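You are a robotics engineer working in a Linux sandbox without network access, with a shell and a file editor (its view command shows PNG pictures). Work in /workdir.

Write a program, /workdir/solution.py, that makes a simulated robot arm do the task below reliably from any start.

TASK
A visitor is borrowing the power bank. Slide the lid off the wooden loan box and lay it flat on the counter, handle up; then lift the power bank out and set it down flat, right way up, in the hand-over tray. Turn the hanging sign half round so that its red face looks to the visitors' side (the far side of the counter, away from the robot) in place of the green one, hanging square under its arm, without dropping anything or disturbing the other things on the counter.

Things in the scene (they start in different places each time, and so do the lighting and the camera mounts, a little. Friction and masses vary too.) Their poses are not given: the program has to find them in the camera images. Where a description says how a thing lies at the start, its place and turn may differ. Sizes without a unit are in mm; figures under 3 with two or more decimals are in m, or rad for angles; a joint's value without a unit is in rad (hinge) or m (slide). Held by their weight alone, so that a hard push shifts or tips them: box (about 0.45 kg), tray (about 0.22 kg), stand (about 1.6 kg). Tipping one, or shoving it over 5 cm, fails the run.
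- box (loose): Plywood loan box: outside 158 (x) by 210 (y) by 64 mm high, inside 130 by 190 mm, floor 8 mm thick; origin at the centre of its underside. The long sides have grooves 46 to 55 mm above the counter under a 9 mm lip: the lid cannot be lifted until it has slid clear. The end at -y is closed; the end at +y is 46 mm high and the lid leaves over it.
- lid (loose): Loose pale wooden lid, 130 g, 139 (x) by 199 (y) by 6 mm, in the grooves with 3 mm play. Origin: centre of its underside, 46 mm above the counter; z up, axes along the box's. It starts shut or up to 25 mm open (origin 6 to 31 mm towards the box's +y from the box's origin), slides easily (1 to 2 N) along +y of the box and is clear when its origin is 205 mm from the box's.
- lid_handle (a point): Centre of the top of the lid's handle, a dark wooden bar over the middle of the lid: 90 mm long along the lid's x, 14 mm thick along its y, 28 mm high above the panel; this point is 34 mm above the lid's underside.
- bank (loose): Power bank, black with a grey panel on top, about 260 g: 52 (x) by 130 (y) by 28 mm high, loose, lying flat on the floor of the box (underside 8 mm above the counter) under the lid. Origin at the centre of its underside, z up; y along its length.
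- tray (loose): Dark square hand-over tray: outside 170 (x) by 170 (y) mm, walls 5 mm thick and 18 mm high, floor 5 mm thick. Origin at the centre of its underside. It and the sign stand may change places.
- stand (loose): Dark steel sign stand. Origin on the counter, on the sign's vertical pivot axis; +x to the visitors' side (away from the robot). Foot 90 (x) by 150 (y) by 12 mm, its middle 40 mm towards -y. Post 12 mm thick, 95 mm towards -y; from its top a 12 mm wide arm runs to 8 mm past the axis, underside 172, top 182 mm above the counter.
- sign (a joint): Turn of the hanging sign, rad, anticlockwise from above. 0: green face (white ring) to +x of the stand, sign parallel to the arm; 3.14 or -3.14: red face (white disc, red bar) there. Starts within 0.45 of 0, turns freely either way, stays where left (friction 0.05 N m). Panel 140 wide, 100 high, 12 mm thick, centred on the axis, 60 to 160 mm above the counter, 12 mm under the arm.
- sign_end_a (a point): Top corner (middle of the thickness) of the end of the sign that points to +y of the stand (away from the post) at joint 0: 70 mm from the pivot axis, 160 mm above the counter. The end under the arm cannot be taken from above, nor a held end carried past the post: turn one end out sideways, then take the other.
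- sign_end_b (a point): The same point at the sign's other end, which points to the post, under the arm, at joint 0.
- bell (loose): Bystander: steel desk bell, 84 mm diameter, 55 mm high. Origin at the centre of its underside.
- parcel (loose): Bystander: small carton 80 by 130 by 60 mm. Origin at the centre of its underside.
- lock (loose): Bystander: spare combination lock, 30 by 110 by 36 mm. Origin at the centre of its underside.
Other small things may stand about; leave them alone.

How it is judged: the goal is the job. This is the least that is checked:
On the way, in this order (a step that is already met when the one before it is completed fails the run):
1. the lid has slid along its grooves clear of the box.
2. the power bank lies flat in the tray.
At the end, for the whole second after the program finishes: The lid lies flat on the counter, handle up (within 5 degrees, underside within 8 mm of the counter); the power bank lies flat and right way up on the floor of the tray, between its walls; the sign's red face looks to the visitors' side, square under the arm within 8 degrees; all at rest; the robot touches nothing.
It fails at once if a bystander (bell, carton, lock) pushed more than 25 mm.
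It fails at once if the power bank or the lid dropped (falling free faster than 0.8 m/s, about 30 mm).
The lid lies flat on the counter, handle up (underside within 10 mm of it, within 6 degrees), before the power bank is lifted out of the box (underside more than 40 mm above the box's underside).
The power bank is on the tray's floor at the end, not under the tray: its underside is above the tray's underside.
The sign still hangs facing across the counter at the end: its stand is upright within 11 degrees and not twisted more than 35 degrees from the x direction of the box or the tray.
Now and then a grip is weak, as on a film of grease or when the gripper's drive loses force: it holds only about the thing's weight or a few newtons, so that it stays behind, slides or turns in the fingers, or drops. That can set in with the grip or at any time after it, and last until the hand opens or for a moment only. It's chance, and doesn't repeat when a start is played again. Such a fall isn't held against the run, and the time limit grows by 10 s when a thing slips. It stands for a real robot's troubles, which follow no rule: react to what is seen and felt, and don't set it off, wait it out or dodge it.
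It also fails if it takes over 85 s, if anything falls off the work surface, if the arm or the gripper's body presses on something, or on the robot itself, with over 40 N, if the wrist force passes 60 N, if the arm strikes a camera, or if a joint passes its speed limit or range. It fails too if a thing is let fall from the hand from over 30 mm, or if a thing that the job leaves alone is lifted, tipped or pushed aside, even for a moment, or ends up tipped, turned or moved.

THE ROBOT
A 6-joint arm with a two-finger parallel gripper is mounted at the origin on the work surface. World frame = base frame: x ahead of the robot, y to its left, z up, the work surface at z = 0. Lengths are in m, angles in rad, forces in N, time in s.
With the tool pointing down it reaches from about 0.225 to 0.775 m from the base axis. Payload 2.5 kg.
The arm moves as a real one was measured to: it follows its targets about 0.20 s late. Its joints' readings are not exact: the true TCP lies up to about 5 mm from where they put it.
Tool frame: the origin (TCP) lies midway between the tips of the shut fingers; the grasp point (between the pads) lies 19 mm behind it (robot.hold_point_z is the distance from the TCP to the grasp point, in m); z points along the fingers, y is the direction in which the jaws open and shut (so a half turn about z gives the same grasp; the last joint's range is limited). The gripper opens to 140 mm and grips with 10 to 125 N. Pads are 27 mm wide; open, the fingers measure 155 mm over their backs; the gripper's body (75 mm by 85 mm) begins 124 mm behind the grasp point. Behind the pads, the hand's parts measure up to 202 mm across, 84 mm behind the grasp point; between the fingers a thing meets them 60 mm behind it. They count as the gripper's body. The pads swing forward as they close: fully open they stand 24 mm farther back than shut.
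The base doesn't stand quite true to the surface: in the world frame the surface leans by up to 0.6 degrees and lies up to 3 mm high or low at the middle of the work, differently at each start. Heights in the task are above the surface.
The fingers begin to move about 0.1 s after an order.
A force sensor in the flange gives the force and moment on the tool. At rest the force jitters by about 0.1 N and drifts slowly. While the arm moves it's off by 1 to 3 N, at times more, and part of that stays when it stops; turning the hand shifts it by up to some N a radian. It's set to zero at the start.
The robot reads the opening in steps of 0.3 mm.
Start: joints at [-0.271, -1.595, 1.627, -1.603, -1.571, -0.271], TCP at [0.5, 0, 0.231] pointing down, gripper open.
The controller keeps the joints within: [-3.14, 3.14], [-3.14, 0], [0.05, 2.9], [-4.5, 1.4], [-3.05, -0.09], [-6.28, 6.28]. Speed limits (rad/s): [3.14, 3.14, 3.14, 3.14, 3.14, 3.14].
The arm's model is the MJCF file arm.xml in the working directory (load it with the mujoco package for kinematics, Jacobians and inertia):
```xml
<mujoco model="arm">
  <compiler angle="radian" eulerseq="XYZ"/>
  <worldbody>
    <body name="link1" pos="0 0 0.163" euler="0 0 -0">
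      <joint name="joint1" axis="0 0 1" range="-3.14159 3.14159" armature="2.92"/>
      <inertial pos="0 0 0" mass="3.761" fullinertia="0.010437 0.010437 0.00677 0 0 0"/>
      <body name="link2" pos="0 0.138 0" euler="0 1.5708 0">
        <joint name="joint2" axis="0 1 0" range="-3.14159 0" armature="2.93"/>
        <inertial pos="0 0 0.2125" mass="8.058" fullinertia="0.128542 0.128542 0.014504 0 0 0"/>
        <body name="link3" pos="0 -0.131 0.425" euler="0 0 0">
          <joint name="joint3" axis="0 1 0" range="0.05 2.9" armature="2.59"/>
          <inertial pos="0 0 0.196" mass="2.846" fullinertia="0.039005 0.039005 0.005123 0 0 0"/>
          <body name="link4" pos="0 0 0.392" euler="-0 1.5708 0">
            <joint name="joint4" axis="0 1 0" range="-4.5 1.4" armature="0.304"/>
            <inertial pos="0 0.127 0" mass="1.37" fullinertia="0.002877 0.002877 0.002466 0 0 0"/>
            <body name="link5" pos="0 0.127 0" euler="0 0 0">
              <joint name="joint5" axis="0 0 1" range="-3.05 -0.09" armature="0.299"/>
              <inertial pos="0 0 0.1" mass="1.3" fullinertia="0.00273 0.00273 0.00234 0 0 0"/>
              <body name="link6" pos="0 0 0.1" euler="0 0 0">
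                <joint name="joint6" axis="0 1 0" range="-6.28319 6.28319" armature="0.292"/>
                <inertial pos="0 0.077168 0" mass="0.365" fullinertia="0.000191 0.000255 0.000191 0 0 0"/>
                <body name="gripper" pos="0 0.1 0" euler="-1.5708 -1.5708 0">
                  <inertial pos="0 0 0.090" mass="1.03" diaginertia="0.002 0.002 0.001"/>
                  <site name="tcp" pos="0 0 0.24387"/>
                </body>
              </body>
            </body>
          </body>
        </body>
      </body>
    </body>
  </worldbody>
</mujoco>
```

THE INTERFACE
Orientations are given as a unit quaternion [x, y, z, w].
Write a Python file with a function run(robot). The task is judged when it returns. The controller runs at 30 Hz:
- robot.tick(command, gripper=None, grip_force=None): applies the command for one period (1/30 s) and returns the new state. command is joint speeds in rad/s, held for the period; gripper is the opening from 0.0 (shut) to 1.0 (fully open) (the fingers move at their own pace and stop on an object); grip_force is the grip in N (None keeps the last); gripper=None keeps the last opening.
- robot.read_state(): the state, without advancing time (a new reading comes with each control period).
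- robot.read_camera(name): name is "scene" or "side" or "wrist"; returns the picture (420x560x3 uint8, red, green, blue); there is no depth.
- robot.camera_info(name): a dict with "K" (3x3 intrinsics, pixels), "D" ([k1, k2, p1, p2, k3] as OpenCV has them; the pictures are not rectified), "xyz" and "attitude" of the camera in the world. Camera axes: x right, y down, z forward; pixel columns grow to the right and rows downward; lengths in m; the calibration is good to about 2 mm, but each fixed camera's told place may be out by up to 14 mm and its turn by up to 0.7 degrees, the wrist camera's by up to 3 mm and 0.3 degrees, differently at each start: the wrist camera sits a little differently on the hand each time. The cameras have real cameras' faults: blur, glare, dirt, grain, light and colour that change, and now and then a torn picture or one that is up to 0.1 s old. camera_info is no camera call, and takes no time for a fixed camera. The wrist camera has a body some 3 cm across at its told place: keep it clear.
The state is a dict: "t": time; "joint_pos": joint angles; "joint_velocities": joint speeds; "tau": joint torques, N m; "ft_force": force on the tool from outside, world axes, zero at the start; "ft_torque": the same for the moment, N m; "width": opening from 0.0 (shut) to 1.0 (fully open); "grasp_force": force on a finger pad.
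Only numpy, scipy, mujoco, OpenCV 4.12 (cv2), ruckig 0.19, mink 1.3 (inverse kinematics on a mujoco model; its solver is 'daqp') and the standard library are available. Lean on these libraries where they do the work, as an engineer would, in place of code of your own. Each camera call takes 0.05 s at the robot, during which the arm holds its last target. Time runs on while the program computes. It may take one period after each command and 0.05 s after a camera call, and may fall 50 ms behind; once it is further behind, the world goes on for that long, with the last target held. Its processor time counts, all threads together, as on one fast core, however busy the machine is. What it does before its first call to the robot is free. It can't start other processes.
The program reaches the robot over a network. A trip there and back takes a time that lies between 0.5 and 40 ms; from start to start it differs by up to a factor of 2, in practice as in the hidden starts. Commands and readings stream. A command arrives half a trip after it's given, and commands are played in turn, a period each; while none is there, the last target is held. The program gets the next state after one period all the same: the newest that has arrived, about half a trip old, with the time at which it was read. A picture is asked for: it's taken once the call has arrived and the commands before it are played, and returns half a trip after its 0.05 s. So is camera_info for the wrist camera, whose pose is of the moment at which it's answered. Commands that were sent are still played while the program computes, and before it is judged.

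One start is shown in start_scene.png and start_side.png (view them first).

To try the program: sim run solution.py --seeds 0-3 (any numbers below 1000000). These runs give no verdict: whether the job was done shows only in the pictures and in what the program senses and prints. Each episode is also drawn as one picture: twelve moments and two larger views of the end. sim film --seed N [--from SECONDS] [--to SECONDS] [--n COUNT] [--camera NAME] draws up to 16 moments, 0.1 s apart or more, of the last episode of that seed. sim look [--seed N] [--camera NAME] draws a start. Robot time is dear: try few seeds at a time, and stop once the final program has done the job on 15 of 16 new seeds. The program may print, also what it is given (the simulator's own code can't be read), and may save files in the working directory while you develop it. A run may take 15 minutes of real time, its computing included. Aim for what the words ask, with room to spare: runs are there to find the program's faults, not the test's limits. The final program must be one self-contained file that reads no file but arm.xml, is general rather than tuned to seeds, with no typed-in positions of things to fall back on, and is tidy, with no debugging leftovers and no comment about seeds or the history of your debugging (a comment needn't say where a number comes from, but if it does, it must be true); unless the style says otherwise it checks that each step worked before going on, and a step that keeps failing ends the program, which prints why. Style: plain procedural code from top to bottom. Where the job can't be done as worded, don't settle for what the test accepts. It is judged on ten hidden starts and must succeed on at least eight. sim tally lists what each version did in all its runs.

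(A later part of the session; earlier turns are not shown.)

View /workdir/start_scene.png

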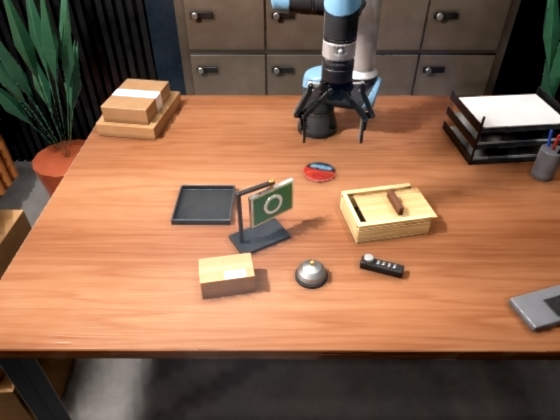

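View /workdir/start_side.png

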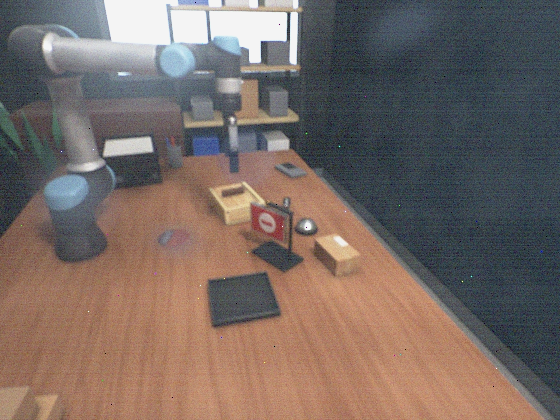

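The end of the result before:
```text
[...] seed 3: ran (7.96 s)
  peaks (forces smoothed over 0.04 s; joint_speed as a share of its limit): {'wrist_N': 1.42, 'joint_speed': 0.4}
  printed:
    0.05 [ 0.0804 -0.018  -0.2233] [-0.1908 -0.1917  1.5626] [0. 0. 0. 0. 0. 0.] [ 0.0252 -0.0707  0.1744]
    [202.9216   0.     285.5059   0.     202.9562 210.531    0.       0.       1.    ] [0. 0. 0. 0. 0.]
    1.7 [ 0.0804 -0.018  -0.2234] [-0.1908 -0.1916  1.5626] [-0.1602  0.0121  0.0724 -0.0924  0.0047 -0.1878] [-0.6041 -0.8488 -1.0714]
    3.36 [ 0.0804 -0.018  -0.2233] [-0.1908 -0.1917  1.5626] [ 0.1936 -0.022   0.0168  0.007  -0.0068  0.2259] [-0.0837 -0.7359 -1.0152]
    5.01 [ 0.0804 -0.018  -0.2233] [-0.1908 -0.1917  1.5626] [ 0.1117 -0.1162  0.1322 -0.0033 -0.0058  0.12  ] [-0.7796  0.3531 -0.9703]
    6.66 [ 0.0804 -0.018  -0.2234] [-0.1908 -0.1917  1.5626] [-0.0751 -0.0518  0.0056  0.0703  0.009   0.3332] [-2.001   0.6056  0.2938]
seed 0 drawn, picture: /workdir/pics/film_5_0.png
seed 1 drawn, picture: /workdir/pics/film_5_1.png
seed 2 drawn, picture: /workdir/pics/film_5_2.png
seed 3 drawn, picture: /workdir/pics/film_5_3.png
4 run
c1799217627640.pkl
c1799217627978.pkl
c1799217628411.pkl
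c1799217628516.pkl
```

```bash
cd /workdir; python -c "
import cv2,numpy as np,pickle,glob
rows=[]
for f in sorted(glob.glob('data/c*.pkl')):
    D=pickle.load(open(f,'rb'))
    rows.append(np.hstack([v['im'][:,:,::-1] for v in D['views'][1:]]))
cv2.imwrite('m.png',np.vstack(rows))
L=D['log'][:48]
for q,s in L[::2]: print(round(s['t'],3),q[0].round(4),s['joint_pos'][0].round(4),s['ft_force'].round(1))
"
```

View /workdir/m.png

```text
0.083 -0.2712 -0.2713 [-0.1  0.1 -0.1]
0.15 -0.2693 -0.2713 [ 0. -0. -0.]
0.217 -0.2629 -0.2709 [ 0.1 -0.2 -0.3]
0.283 -0.2503 -0.2692 [ 0.6  0.6 -0.4]
0.35 -0.2307 -0.2645 [ 1.3 -0.4 -0.5]
0.417 -0.2039 -0.2553 [ 0.3  0.2 -0.4]
0.483 -0.1703 -0.2405 [ 1.7  0.  -0.5]
0.55 -0.131 -0.2195 [ 1.1 -0.  -0.1]
0.617 -0.0879 -0.1921 [ 0.5 -0.4 -0.9]
0.683 -0.0434 -0.1589 [ 0.5  0.  -1.3]
0.75 -0.0005 -0.1212 [ 0.8  0.7 -2.1]
0.817 0.038 -0.0808 [ 0.6  1.8 -0.8]
0.883 0.0694 -0.0399 [-0.   0.9 -0.2]
0.95 0.0921 -0.0011 [0.  1.3 0.2]
1.017 0.1057 0.0332 [0.4 0.4 0.8]
1.083 0.1115 0.0611 [-0.4  1.1  1. ]
1.15 0.1124 0.0817 [-0.6  1.  -1. ]
1.217 0.1124 0.0952 [0.  0.8 0.8]
1.283 0.1124 0.1031 [0.3 0.8 0.4]
1.35 0.1124 0.1075 [ 0.2 -0.2  0.4]
1.417 0.1124 0.1098 [0.5 0.  0.2]
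1.483 0.1124 0.111 [ 0.5 -0.1  0.4]
1.55 0.1124 0.1117 [0.8 0.1 0.3]
1.617 0.1124 0.112 [0.8 0.5 0.2]
```

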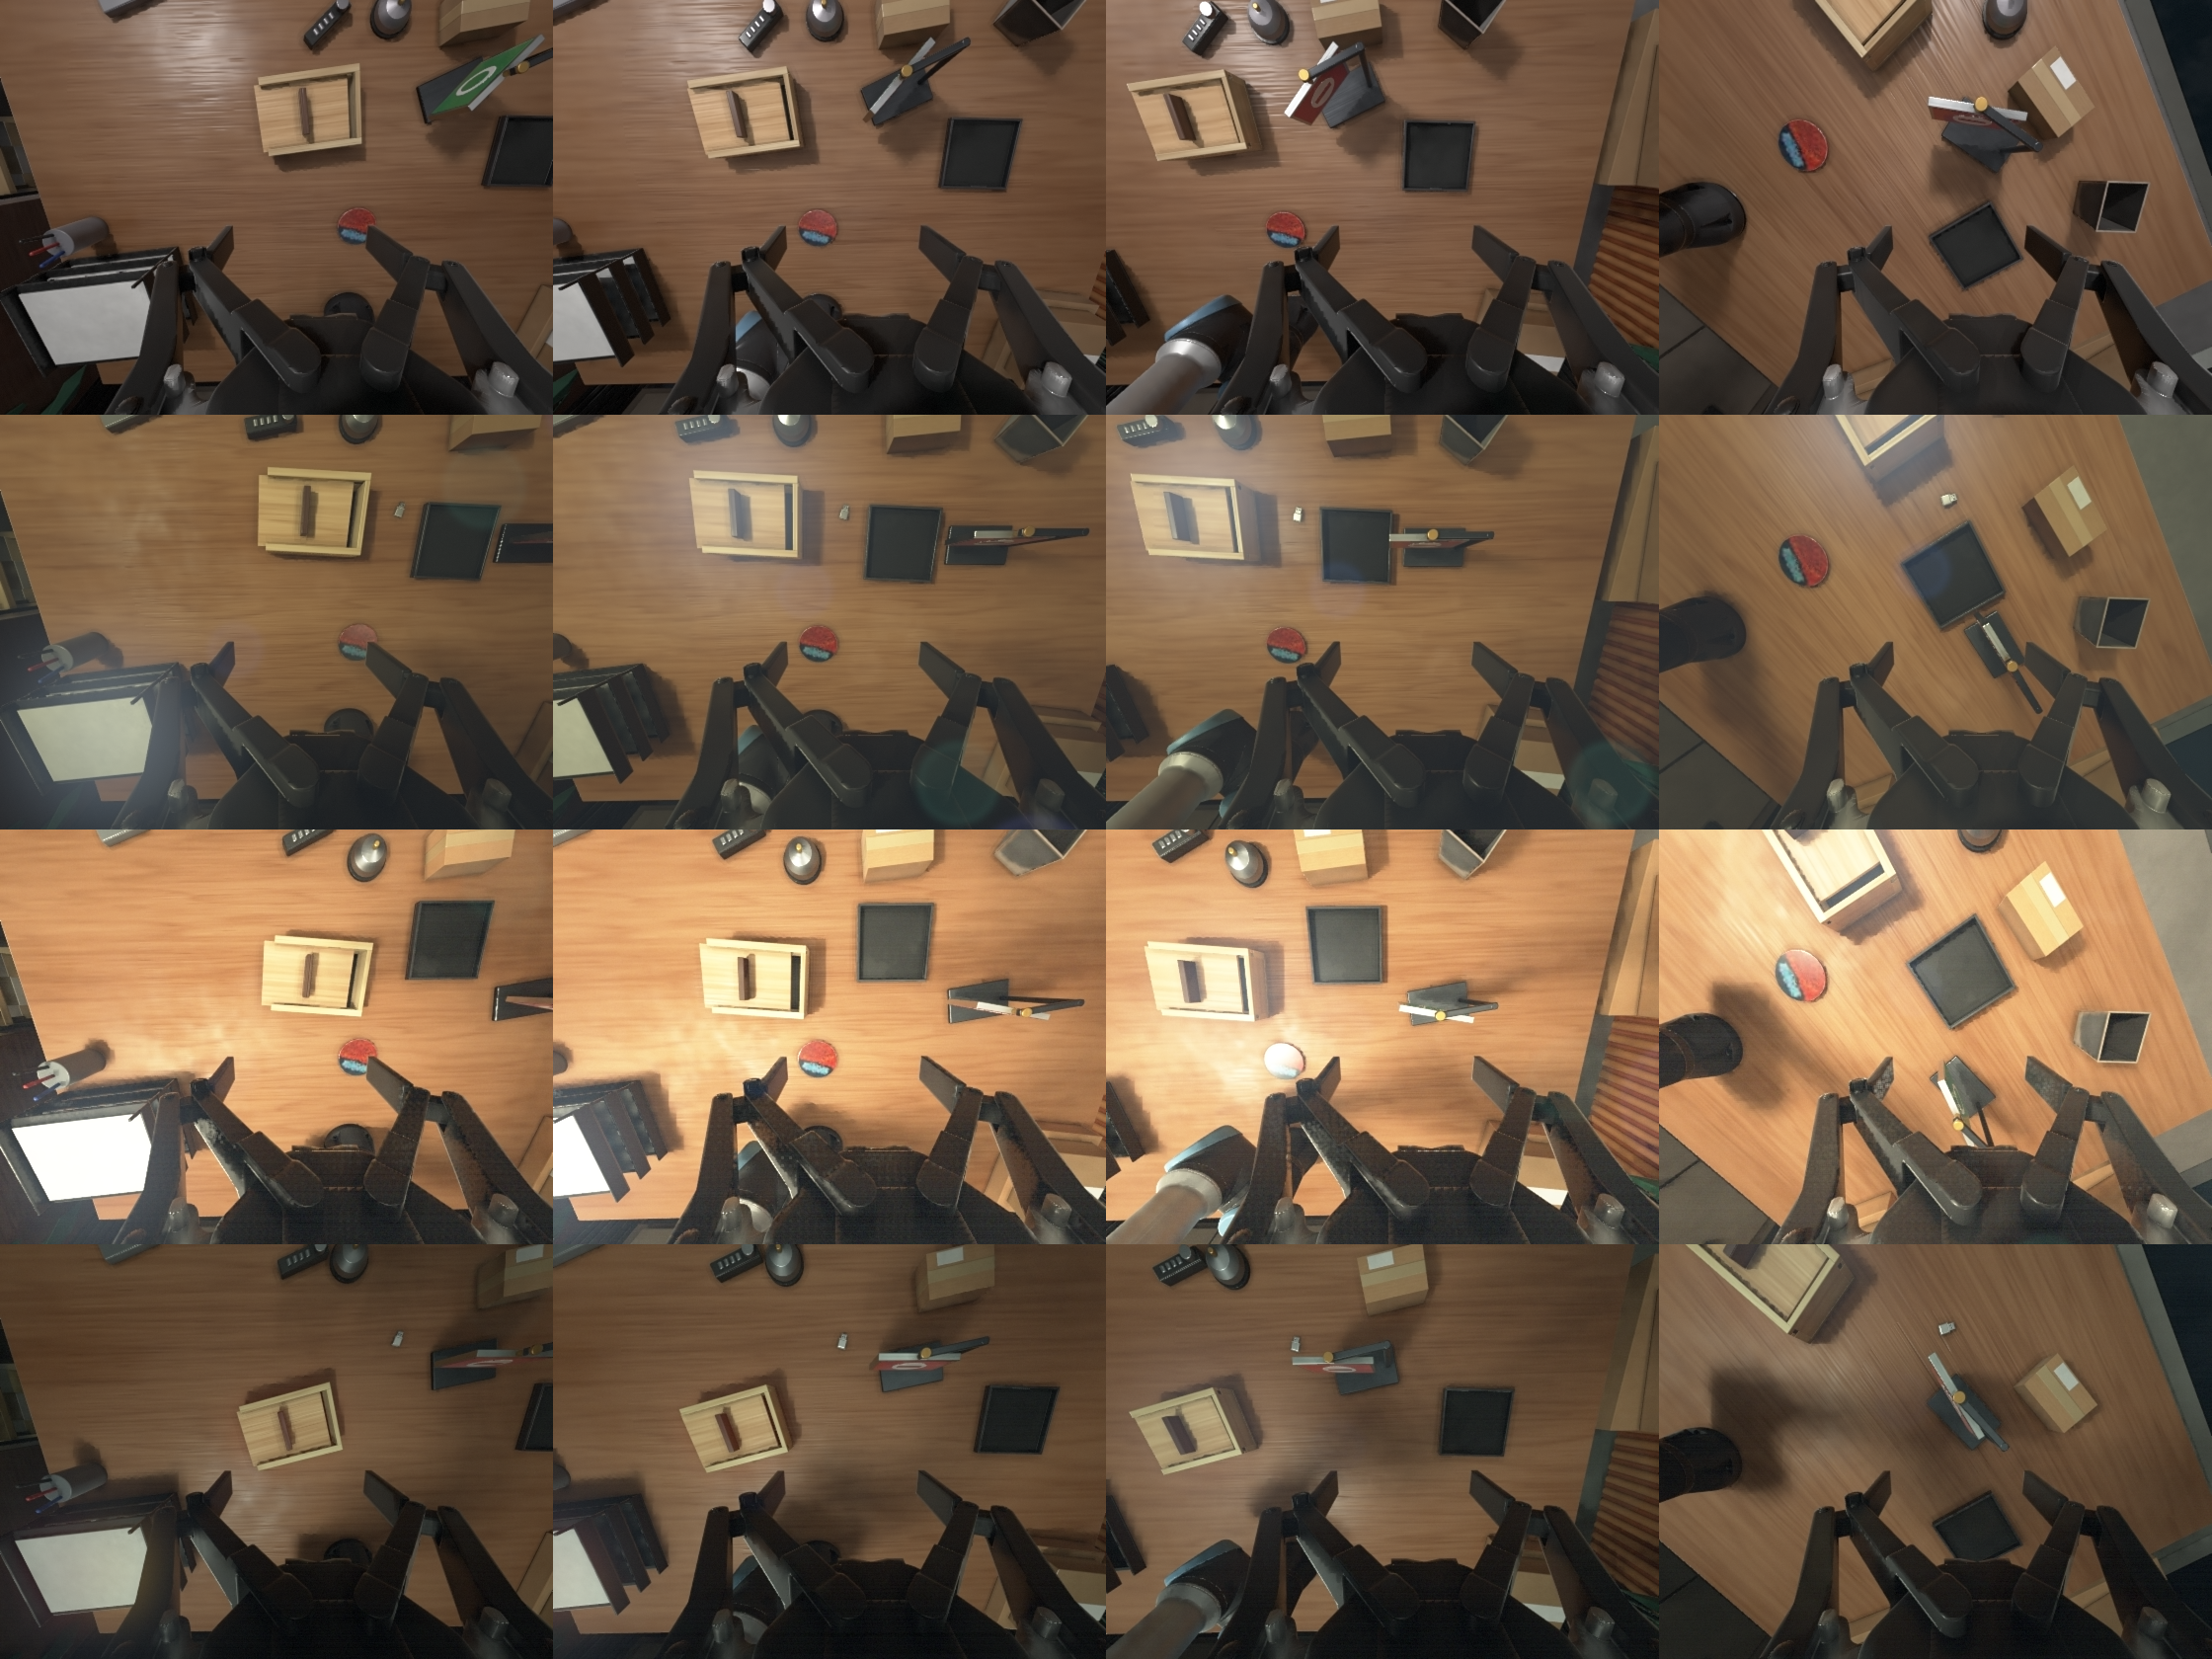

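```bash
cd /workdir; cat > dev/vis.py <<'E'
import itertools

import cv2
import numpy as np
from scipy.optimize import least_squares
from scipy.spatial.transform import Rotation

cv2.setNumThreads(1)

# A pose is (x, y, z, yaw, roll, pitch, joint).
X, Y, Z, YAW, ROLL, PITCH, JOINT = range(7)
HAND_IN_PICTURE = np.array([(222, 214), (388, 214), (475, 255), (560, 370), (560, 420), (105, 420), (152, 258)])


def rot_z(a):
    c, s = np.cos(a), np.sin(a)
    return np.array([[c, -s, 0], [s, c, 0], [0, 0, 1]])


def wrap(a, period=2 * np.pi):
    return (a + period / 2) % period - period / 2


def make_part(*blocks, motion=None):
    """A rigid part from blocks (x0, x1, y0, y1, z0, z1) in mm, with points along its edges."""
    blocks = np.array(blocks, float).reshape(-1, 3, 2) / 1000
    low, high = blocks[:, :, 0], blocks[:, :, 1]
    points, tangents = [], []
    for block, axis in itertools.product(blocks, range(3)):
        a, b = (axis + 1) % 3, (axis + 2) % 3
        count = max(1, round(np.ptp(block[axis]) / 0.008))
        probes = np.zeros((4, 3))
        probes[:, [a, b]] = list(itertools.product((-2e-4, 2e-4), repeat=2))
        for u, v in itertools.product(block[a], block[b]):
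            line = np.zeros((count, 3))
            line[:, axis] = block[axis, 0] + np.ptp(block[axis]) * (np.arange(count) + 0.5) / count
            line[:, a], line[:, b] = u, v
            around = line[:, None, None] + probes[None, :, None]
            solid = ((around > low) & (around < high)).all(3).any(2).sum(1)
            points.append(line[solid % 2 == 1])
            tangents.append(np.tile(np.eye(3)[axis], (len(points[-1]), 1)))
    return dict(low=low, high=high, points=np.vstack(points), tangents=np.vstack(tangents), motion=motion)


def outline(x0, x1, y0, y1, z):
    return [(x0, x1, y0, y0, z), (x0, x1, y1, y1, z), (x0, x0, y0, y1, z), (x1, x1, y0, y1, z)]


BOX_PART = make_part((-79, -65, -105, 105, 0, 64), (65, 79, -105, 105, 0, 64), (-65, 65, -105, -95, 0, 64),
                     (-65, 65, 95, 105, 0, 46), (-65, 65, -95, 95, 0, 8))
LID_IN_BOX = make_part((-69.5, 69.5, -99.5, 99.5, 46, 52), (-45, 45, -7, 7, 52, 80), motion="slide")
LID_PART = make_part((-69.5, 69.5, -99.5, 99.5, 0, 6), (-45, 45, -7, 7, 6, 34))
BANK_PART = make_part((-26, 26, -65, 65, 0, 28))
TRAY_PART = make_part((-85, -80, -85, 85, 0, 18), (80, 85, -85, 85, 0, 18), (-80, 80, -85, -80, 0, 18),
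                      (-80, 80, 80, 85, 0, 18), (-80, 80, -80, 80, 0, 5))
STAND_PART = make_part((-45, 45, -115, 35, 0, 12), (-6, 6, -101, -89, 12, 172), (-6, 6, -101, 8, 172, 182))
SIGN_PART = make_part((-6, 6, -70, 70, 60, 160), motion="turn")

BOX_LINES = outline(-79, 79, -105, 105, 64)[::1]
del BOX_LINES[1]
BOX_LINES += [(-65, -65, -95, 105, 64), (65, 65, -95, 105, 64), (-65, 65, -95, -95, 64)]
SHUT_BOX = dict(name="box", parts=[BOX_PART, LID_IN_BOX], lines=BOX_LINES, joints=np.arange(0.002, 0.04, 0.003))
TRAY = dict(name="tray", parts=[TRAY_PART], lines=outline(-85, 85, -85, 85, 18), joints=[0])
STAND = dict(name="stand", parts=[STAND_PART, SIGN_PART], lines=outline(-45, 45, -115, 35, 12) + outline(-6, 6, -101, 8, 182)[2:],
             joints=np.arange(-np.pi / 2, np.pi / 2, 0.06))


def frame(pose, part):
    turn = rot_z(pose[YAW])
    if pose[ROLL] or pose[PITCH]:
        turn = turn @ Rotation.from_rotvec([pose[ROLL], pose[PITCH], 0]).as_matrix()
    if part["motion"] == "slide":
        return turn, pose[:3] + turn[:, 1] * pose[JOINT]
    if part["motion"] == "turn":
        return turn @ rot_z(pose[JOINT]), pose[:3]
    return turn, pose[:3]


def make_view(picture, info):
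    K = np.array(info["K"], float)
    picture = cv2.undistort(picture, K, np.array(info["D"], float)) if np.any(info["D"]) else picture
    free = np.zeros(picture.shape[:2], np.uint8)
    free[3:-3, 3:-3] = 1
    cv2.fillPoly(free, [HAND_IN_PICTURE], 0)
    colour = cv2.GaussianBlur(picture.astype(np.float32), (0, 0), 0.7)
    colour *= 100 / np.median(colour[:200:4, ::4])
    return dict(colour=colour, free=free, eye=np.array(info["xyz"], float),
                P=K @ Rotation.from_quat(info["attitude"]).as_matrix().T)


def project(view, points):
    h = (points - view["eye"]) @ view["P"].T
    return h[..., :2] / h[..., 2:]


def visible(view, points, solids):
    height, width = view["free"].shape
    u, v = np.rint(project(view, points)).astype(int).T
    seen = view["free"][v.clip(0, height - 1), u.clip(0, width - 1)] > 0
    for part, (turn, origin) in solids:
        start = ((points - origin) @ turn)[:, None]
        ray = (view["eye"] - origin) @ turn - start + 1e-12
        a, b = (part["low"] + 2e-4 - start) / ray, (part["high"] - 2e-4 - start) / ray
        seen &= ~(np.maximum(np.minimum(a, b).max(2), 0) < np.maximum(a, b).min(2)).any(1)
    return seen


def placed(thing, pose):
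    return [(part, frame(pose, part)) for part in thing["parts"]]


def edge_points(solids):
    return (np.vstack([part["points"] @ turn.T + origin for part, (turn, origin) in solids]),
            np.vstack([part["tangents"] @ turn.T for part, (turn, _) in solids]))


def match_edges(view, solids, others, reach):
    """For each visible edge point of the model, the likeliest picture edge within `reach` pixels."""
    points, tangents = edge_points(solids)
    index = np.flatnonzero(visible(view, points, solids + others))
    if not len(index):
        return index, np.zeros((0, 2)), np.zeros((0, 2)), np.zeros(0), np.zeros(0)
    pixels = project(view, points[index])
    along = project(view, points[index] + 0.008 * tangents[index]) - pixels
    length = np.linalg.norm(along, axis=1) + 1e-9
    along /= length[:, None]
    normal = along[:, ::-1] * (-1, 1)
    steps = np.arange(-reach - 1, reach + 1.01, 0.5)
    across = pixels[:, None] + normal[:, None] * steps[:, None]
    profile = sum(cv2.remap(view["colour"], (across + k * along[:, None]).astype(np.float32), None,
                            cv2.INTER_LINEAR, borderMode=cv2.BORDER_REPLICATE) for k in (-1.5, 0, 1.5)) / 3
    slope = np.linalg.norm(profile[:, 2:] - profile[:, :-2], axis=2)
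    before, here, after = slope[:, :-2], slope[:, 1:-1], slope[:, 2:]
    offset = steps[2:-2] + 0.25 * np.clip((after - before) / (2 * here - before - after + 1e-6), -1, 1)
    strength = here ** 2 / (here ** 2 + 10.0 ** 2) * ((here > before) & (here >= after))
    merit = strength * np.sqrt(here) * np.exp(-(offset / reach) ** 2)
    best = np.arange(len(index)), merit.argmax(1)
    return index, pixels, normal, offset[best], strength[best] * np.minimum(1, length / 2.5)


def support(views, thing, pose, others=(), tolerance=0.8):
    """The share of the model's visible edges that the pictures show."""
    solids = placed(thing, pose)
    total = count = 0
    for view in views:
        index, _, _, offset, strength = match_edges(view, solids, list(others), 2)
        total += strength @ np.exp(-0.5 * (offset / tolerance) ** 2)
        count += len(index)
    return total / (count + 10)


def fit(views, thing, pose, others=(), reaches=(4, 3, 2, 2), tilt=False):
    """Refine a pose so that the model's edges lie on the pictures' edges."""
    free = [X, Y, Z, YAW] + [ROLL, PITCH] * tilt + [JOINT] * (len(thing["parts"]) > 1)
    sigma = np.array([0.01, 0.01, 0.01 if tilt else 0.002, 0.1, 0.1, 0.1, 0.1])[free]
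    first, pose = np.array(pose, float), np.array(pose, float)
    for reach in reaches:
        matches = [match_edges(view, placed(thing, pose), list(others), reach) for view in views]

        def residuals(values):
            pose[free] = values
            points = edge_points(placed(thing, pose))[0]
            return np.concatenate([(values - first[free]) / sigma] + [
                np.sqrt(strength) * (((project(view, points[index]) - pixels) * normal).sum(1) - offset)
                for view, (index, pixels, normal, offset, strength) in zip(views, matches)])

        pose[free] = least_squares(residuals, pose[free], loss="cauchy", f_scale=reach / 4, x_scale=sigma, max_nfev=4).x
    return pose


def top_view(view, corner, shape, z, cell):
    """The picture laid onto the level plane at z (rows along x, columns along y), and where it is valid."""
    grid = np.column_stack([(0, cell, 0), (cell, 0, 0), np.r_[corner, z] - view["eye"]])
    H, flags = view["P"] @ grid, cv2.WARP_INVERSE_MAP
    return (cv2.warpPerspective(view["colour"], H, shape[::-1], flags=flags | cv2.INTER_LINEAR, borderMode=cv2.BORDER_REPLICATE),
            cv2.warpPerspective(view["free"], H, shape[::-1], flags=flags | cv2.INTER_NEAREST).astype(np.float32))


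def candidates(views, thing, low, high, z, yaws, cell=0.004, count=4):
    """The best places between the corners `low` and `high` for the thing's level top edges."""
    pad = round(0.14 / cell)
    corner = np.array(low) - pad * cell
    shape = tuple(int(n) + 2 * pad + 1 for n in np.subtract(high, low) / cell)
    layers = {}
    for height in {line[4] for line in thing["lines"]}:
        tensor, weight = 0, 0.5
        for view in views:
            colour, valid = top_view(view, corner, shape, z + height / 1000, cell)
            gx, gy = cv2.Sobel(colour, -1, 0, 1, scale=1 / 8), cv2.Sobel(colour, -1, 1, 0, scale=1 / 8)
            xx, yy, xy = (cv2.transform(g, np.ones((1, 3))) for g in (gx * gx, gy * gy, gx * gy))
            tensor = tensor + np.array([xx - yy, 2 * xy]) * valid / (xx + yy + 12.0 ** 2)
            weight = weight + valid
        layers[height] = tensor / weight
    found = []
    for yaw in yaws:
        score = 0
        turn = rot_z(yaw)[:2, :2]
        for height, tensor in layers.items():
            across_x = tensor[0] * np.float32(np.cos(2 * yaw)) + tensor[1] * np.float32(np.sin(2 * yaw))
            for along_y in (True, False):
                kernel = np.zeros((2 * pad + 1, 2 * pad + 1), np.uint8)
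                for x0, x1, y0, y1, h in thing["lines"]:
                    if h == height and (x0 == x1) == along_y:
                        ends = np.rint(16 * (np.array([(x0, y0), (x1, y1)]) @ turn.T / 1000 / cell + pad)).astype(int)
                        cv2.line(kernel, ends[0, ::-1], ends[1, ::-1], 255, 1, cv2.LINE_AA, 4)
                if kernel.any():
                    score = score + cv2.matchTemplate(np.maximum(across_x if along_y else -across_x, -0.2),
                                                      kernel.astype(np.float32), cv2.TM_CCORR)
        peaks = np.argwhere(score == cv2.dilate(score, np.ones((5, 5))))
        for i, j in peaks[np.argsort(-score[tuple(peaks.T)])[:count]]:
            found.append((score[i, j], np.array([low[0] + i * cell, low[1] + j * cell, z, yaw, 0, 0, 0])))
    poses = []
    for s, pose in sorted(found, key=lambda f: -f[0]):
        if all(np.hypot(*(pose - p)[:2]) > 0.01 or abs(pose[YAW] - p[YAW]) > 0.2 for p in poses):
            poses.append(pose)
            if len(poses) == count:
                break
    return poses


def best_joint(views, thing, pose):
    if len(thing["parts"]) == 1:
        return pose
    moving = dict(parts=thing["parts"][1:])
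    fixed = placed(thing, pose)[:1]
    return max((np.r_[pose[:JOINT], j] for j in thing["joints"]), key=lambda p: support(views, moving, p, fixed, 1.5))


def search(views, thing, low, high, z, yaws, others=(), cell=0.004):
    results = []
    for pose in candidates(views, thing, low, high, z, yaws, cell, 3):
        pose = fit(views, thing, best_joint(views, thing, pose), others)
        results.append((support(views, thing, pose, others), pose))
    print([(round(s,2),p[[0,1,3]].round(3).tolist()) for s,p in results])
    return max(results, key=lambda r: r[0])
E
cat > dev/t1.py <<'E'
import sys,pickle,glob,time;sys.path.insert(0,'dev')
from vis import *
np.set_printoptions(precision=4,suppress=True,linewidth=150)
def draw(im,view,items,S=3):
    im=cv2.resize(im[:,:,::-1],None,fx=S,fy=S,interpolation=cv2.INTER_CUBIC)
    al=sum([placed(t,p) for t,p in items],[])
    pts=edge_points(al)[0];px=project(view,pts[visible(view,pts,al)])
    for u,v in (px+.5)*S-.5: cv2.circle(im,(int(round(u)),int(round(v))),1,(255,255,0),-1)
    return im
if __name__=='__main__':
  out=[]
  for f in sorted(glob.glob('data/c*.pkl')):
    D=pickle.load(open(f,'rb'))
    V=[make_view(v['im'],v['info']) for v in D['views']]
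    items=[]
    for th,yaws in [(SHUT_BOX,np.arange(-.6,.61,.06)),(TRAY,np.arange(-.78,.78,.06)),(STAND,np.arange(-.6,.61,.06))]:
        t=time.process_time()
        s,p=search([V[0],V[1],V[3]],th,(.28,-.6),(.78,.45),0,yaws)
        print(th['name'],round(s,2),p,round(time.process_time()-t,2));items.append((th,p))
        for v in V:
            q=fit([v],th,p);print('     ',round(support([v],th,q),2),(q-p)*1e3)
    out.append(draw(D['views'][2]['im'],V[2],items)[:640,250:1680])
  cv2.imwrite('m.png',np.vstack(out))
E
OMP_NUM_THREADS=1 python dev/t1.py
python -c "
import cv2,numpy as np
ims=[cv2.imread(f'pics/look_{i}.png',0).astype(np.float32) for i in range(15,27)]
import numpy as np
f=lambda im:cv2.magnitude(cv2.Sobel(np.log(im+10),-1,1,0),cv2.Sobel(np.log(im+10),-1,0,1))
T=f(ims[3])[224:275,365:450]
for im in ims:
    r=cv2.matchTemplate(f(im)[214:285,355:460],T,cv2.TM_CCOEFF_NORMED);print(cv2.minMaxLoc(r)[1::2])
"
```

View /workdir/m.png

```text
[(np.float64(0.49), [0.578, 0.133, 0.134]), (np.float64(0.28), [0.565, 0.134, 0.277]), (np.float64(0.25), [0.569, 0.141, -0.05])]
box 0.49 [ 0.5778  0.1329 -0.0012  0.134   0.      0.      0.0177] 0.22
      0.78 [-3.3086 -1.2689  2.1208 -7.3194  0.      0.     -1.0121]
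      0.74 [ 0.0621  2.239   2.2725 -9.0542  0.      0.     -0.6917]
      0.71 [-5.3346 -0.3449  2.4881 -8.2493  0.      0.     -0.9047]
      0.51 [ 3.1323 -0.4043  1.5911 -7.7928  0.      0.     -0.6273]
      0.49 [ 4.4459  0.5143 -3.971  -3.8975  0.      0.      2.614 ]
[(np.float64(0.4), [0.486, -0.429, -0.028]), (np.float64(0.3), [0.584, 0.125, 0.13]), (np.float64(0.31), [0.583, 0.113, 0.127])]
tray 0.4 [ 0.4858 -0.4295 -0.0084 -0.0284  0.      0.      0.    ] 0.13
      0.55 [5.3414 4.2435 4.6044 8.0475 0.     0.     0.    ]
      0.43 [1.4805 7.8635 3.9281 7.1951 0.     0.     0.    ]
      0.58 [4.0379 6.3481 6.2382 6.1232 0.     0.     0.    ]
      0.49 [-1.2914  0.3881  5.1998  4.6814  0.      0.      0.    ]
      0.37 [ 0.3489 -3.2546  0.0264 -3.3886  0.      0.      0.    ]
[(np.float64(0.21), [0.61, 0.147, 0.139]), (np.float64(0.2), [0.605, 0.18, 0.143]), (np.float64(0.23), [0.605, 0.194, 0.127])]
stand 0.23 [ 0.6047  0.194  -0.0047  0.127   0.      0.     -0.2075] 0.3
      0.19 [  2.1709  -0.5259  -7.0396 -18.5969   0.       0.      20.961 ]
      0.23 [ 0.685  -0.6304 -3.3072  4.7776  0.      0.     -3.5764]
      0.22 [-1.3598 -2.9831  5.7742 29.107   0.      0.      7.9808]
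      0.28 [  0.156    0.3928   0.0932  -1.5564   0.       0.     -39.692 ]
      0.47 [-2.4136 -1.4351 -0.0785  4.7716  0.      0.      0.    ]
[(np.float64(0.46), [0.601, 0.124, -0.044]), (np.float64(0.21), [0.601, 0.133, 0.147]), (np.float64(0.24), [0.599, 0.134, -0.238])]
box 0.46 [ 0.6012  0.1241 -0.0024 -0.0437  0.      0.      0.0251] 0.21
      0.8 [-0.5746 -0.3651  4.3534 -3.0054  0.      0.     -1.0418]
      0.68 [ 2.3745  2.4993  5.4546 -5.724   0.      0.     -1.0074]
      0.67 [-2.068   0.0744  3.4481 -5.1178  0.      0.     -0.6359]
      0.68 [-6.6969 -0.2715  0.8671 -4.8786  0.      0.     -0.7303]
      0.59 [-3.7308 -2.3276  0.4607 -0.2033  0.      0.      2.6788]
[(np.float64(0.35), [0.548, -0.22, -0.045]), (np.float64(0.26), [0.602, 0.128, -0.052]), (np.float64(0.27), [0.607, 0.116, -0.037])]
tray 0.35 [ 0.5482 -0.2197  0.0005 -0.0446  0.      0.      0.    ] 0.14
      0.5 [ 0.0607 -1.3324  2.0897  4.9802  0.      0.      0.    ]
      0.47 [ 2.5571  1.7946  1.4908 -1.0613  0.      0.      0.    ]
      0.42 [-1.4555 -0.7595  1.2025  2.2798  0.      0.      0.    ]
      0.48 [-6.1987 -2.6819  0.4091  0.076   0.      0.      0.    ]
      0.52 [-2.7695 -3.8562  2.8218  2.2122  0.      0.      0.    ]
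[(np.float64(0.33), [0.547, -0.374, -0.056]), (np.float64(0.25), [0.55, -0.338, -0.045]), (np.float64(0.19), [0.633, 0.131, -0.014])]
stand 0.33 [ 0.5472 -0.3737 -0.0013 -0.0561  0.      0.     -0.014 ] 0.29
      0.49 [ 0.7578  0.1134 -0.9612 55.0902  0.      0.     -9.7558]
      0.64 [ 3.6086  0.2683  0.3844 55.1935  0.      0.     21.6436]
      0.59 [-1.2129  0.7369  0.0977 51.5219  0.      0.     23.9038]
      0.44 [-6.1466 -0.0303  0.2728 51.7232  0.      0.     30.7612]
      0.26 [ -2.482   -3.2721  -0.0175 -10.5034   0.       0.     -82.5826]
[(np.float64(0.44), [0.502, 0.113, -0.073]), (np.float64(0.45), [0.491, 0.114, -0.075]), (np.float64(0.41), [0.503, 0.123, -0.071])]
box 0.45 [ 0.4907  0.1136  0.0024 -0.0747  0.      0.      0.0294] 0.2
      0.75 [ 8.151  -2.411   5.6906  6.3866  0.      0.     -1.4113]
      0.54 [-2.445   2.5291  4.347   4.4605  0.      0.     -1.2173]
      0.76 [ 5.9823 -1.7839  5.6214  5.5769  0.      0.     -0.919 ]
      0.67 [ 0.4612 -3.2855  4.3526  5.0082  0.      0.      0.0151]
      0.61 [  3.0984  -5.7265   1.7125   4.6563   0.       0.     -21.7979]
[(np.float64(0.38), [0.581, -0.195, 0.001]), (np.float64(0.34), [0.495, 0.083, -0.07]), (np.float64(0.31), [0.498, 0.119, -0.066])]
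tray 0.38 [ 0.5811 -0.1954  0.0043  0.0012  0.      0.      0.    ] 0.13
      0.52 [ 1.9164 -4.5677  0.2248  8.266   0.      0.      0.    ]
      0.48 [ 5.353  -1.7614 -2.0543  4.0607  0.      0.      0.    ]
      0.46 [  5.013   -5.0498 -11.1967  -0.0447   0.       0.       0.    ]
      0.48 [-1.3233  0.1837  0.0672  8.2863  0.      0.      0.    ]
      0.55 [-3.5422 -8.0402  1.6594  5.5477  0.      0.      0.    ]
[(np.float64(0.35), [0.444, -0.388, 0.176]), (np.float64(0.17), [0.783, -0.176, 0.11]), (np.float64(0.27), [0.449, -0.387, 0.001])]
stand 0.35 [ 0.4443 -0.3877  0.0036  0.1762  0.      0.     -0.3187] 0.27
      0.54 [ -4.8538  -8.5932  -7.6348  31.1582   0.       0.     -52.2796]
      0.65 [ 1.6104 -0.106  -0.9685  0.3358  0.      0.     -0.8647]
      0.63 [ -4.7861  -1.3204  -0.1937   2.4577   0.       0.     -13.7959]
      0.21 [  1.5351  -3.7567   0.3894 -16.5457   0.       0.     -13.3302]
      0.0 [0. 0. 0. 0. 0. 0. 0.]
[(np.float64(0.54), [0.423, 0.175, 0.25]), (np.float64(0.28), [0.433, 0.136, 0.256]), (np.float64(0.3), [0.415, 0.172, 0.447])]
box 0.54 [0.4227 0.1752 0.0008 0.2499 0.     0.     0.0173] 0.2
      0.6 [-4.387  -2.4879  0.3907  9.1229  0.      0.     -0.5277]
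      0.75 [-0.5899  0.18    1.3897  5.859   0.      0.      0.1139]
      0.82 [-6.6681 -1.7605  1.9017  7.0048  0.      0.     -0.8417]
      0.5 [ 1.4692 -0.6394  1.6609  6.8267  0.      0.     -1.7398]
      0.47 [ 1.8604 -1.2844  1.3353  2.8927  0.      0.     -3.3797]
[(np.float64(0.42), [0.437, -0.523, -0.022]), (np.float64(0.28), [0.426, 0.122, 0.233]), (np.float64(0.39), [0.415, 0.143, 0.261])]
tray 0.42 [ 0.4371 -0.5235  0.0028 -0.0217  0.      0.      0.    ] 0.13
      0.52 [-0.0867  0.2635  0.1613  1.4208  0.      0.      0.    ]
      0.57 [ 4.1175  4.5089 -0.2149  4.1685  0.      0.      0.    ]
      0.55 [-2.2003  0.9647  0.3385  1.9741  0.      0.      0.    ]
      0.43 [-3.3394  1.3626  3.1659  1.6691  0.      0.      0.    ]
      0.0 [0. 0. 0. 0. 0. 0. 0.]
[(np.float64(0.35), [0.561, -0.201, 0.182]), (np.float64(0.22), [0.392, 0.177, 0.117]), (np.float64(0.21), [0.541, -0.209, 0.364])]
stand 0.35 [ 0.5606 -0.2007  0.0068  0.1821  0.      0.     -0.1642] 0.3
      0.5 [ -1.5463  -6.4724  -6.0795  15.044    0.       0.     -19.6818]
      0.57 [  0.5325   1.6963   0.5159  15.8552   0.       0.     -17.4625]
      0.53 [ -4.1622  -3.3743  -1.1599   4.9929   0.       0.     -10.8149]
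      0.23 [ -9.2417  -4.6246  47.3549 -26.7309   0.       0.       8.9072]
      0.23 [ 1.4009 -3.6821  0.6452  0.0126  0.      0.     12.2515]
(0.6636228561401367, (10, 11))
(0.6273032426834106, (7, 11))
(0.7210294604301453, (9, 12))
(1.0, (10, 10))
(0.6994235515594482, (8, 7))
(0.7134814858436584, (9, 6))
(0.7396063804626465, (11, 10))
(0.6727848649024963, (9, 10))
(0.6879487037658691, (9, 11))
(0.48182016611099243, (11, 10))
(0.44731444120407104, (5, 10))
(0.7267364263534546, (10, 12))
```

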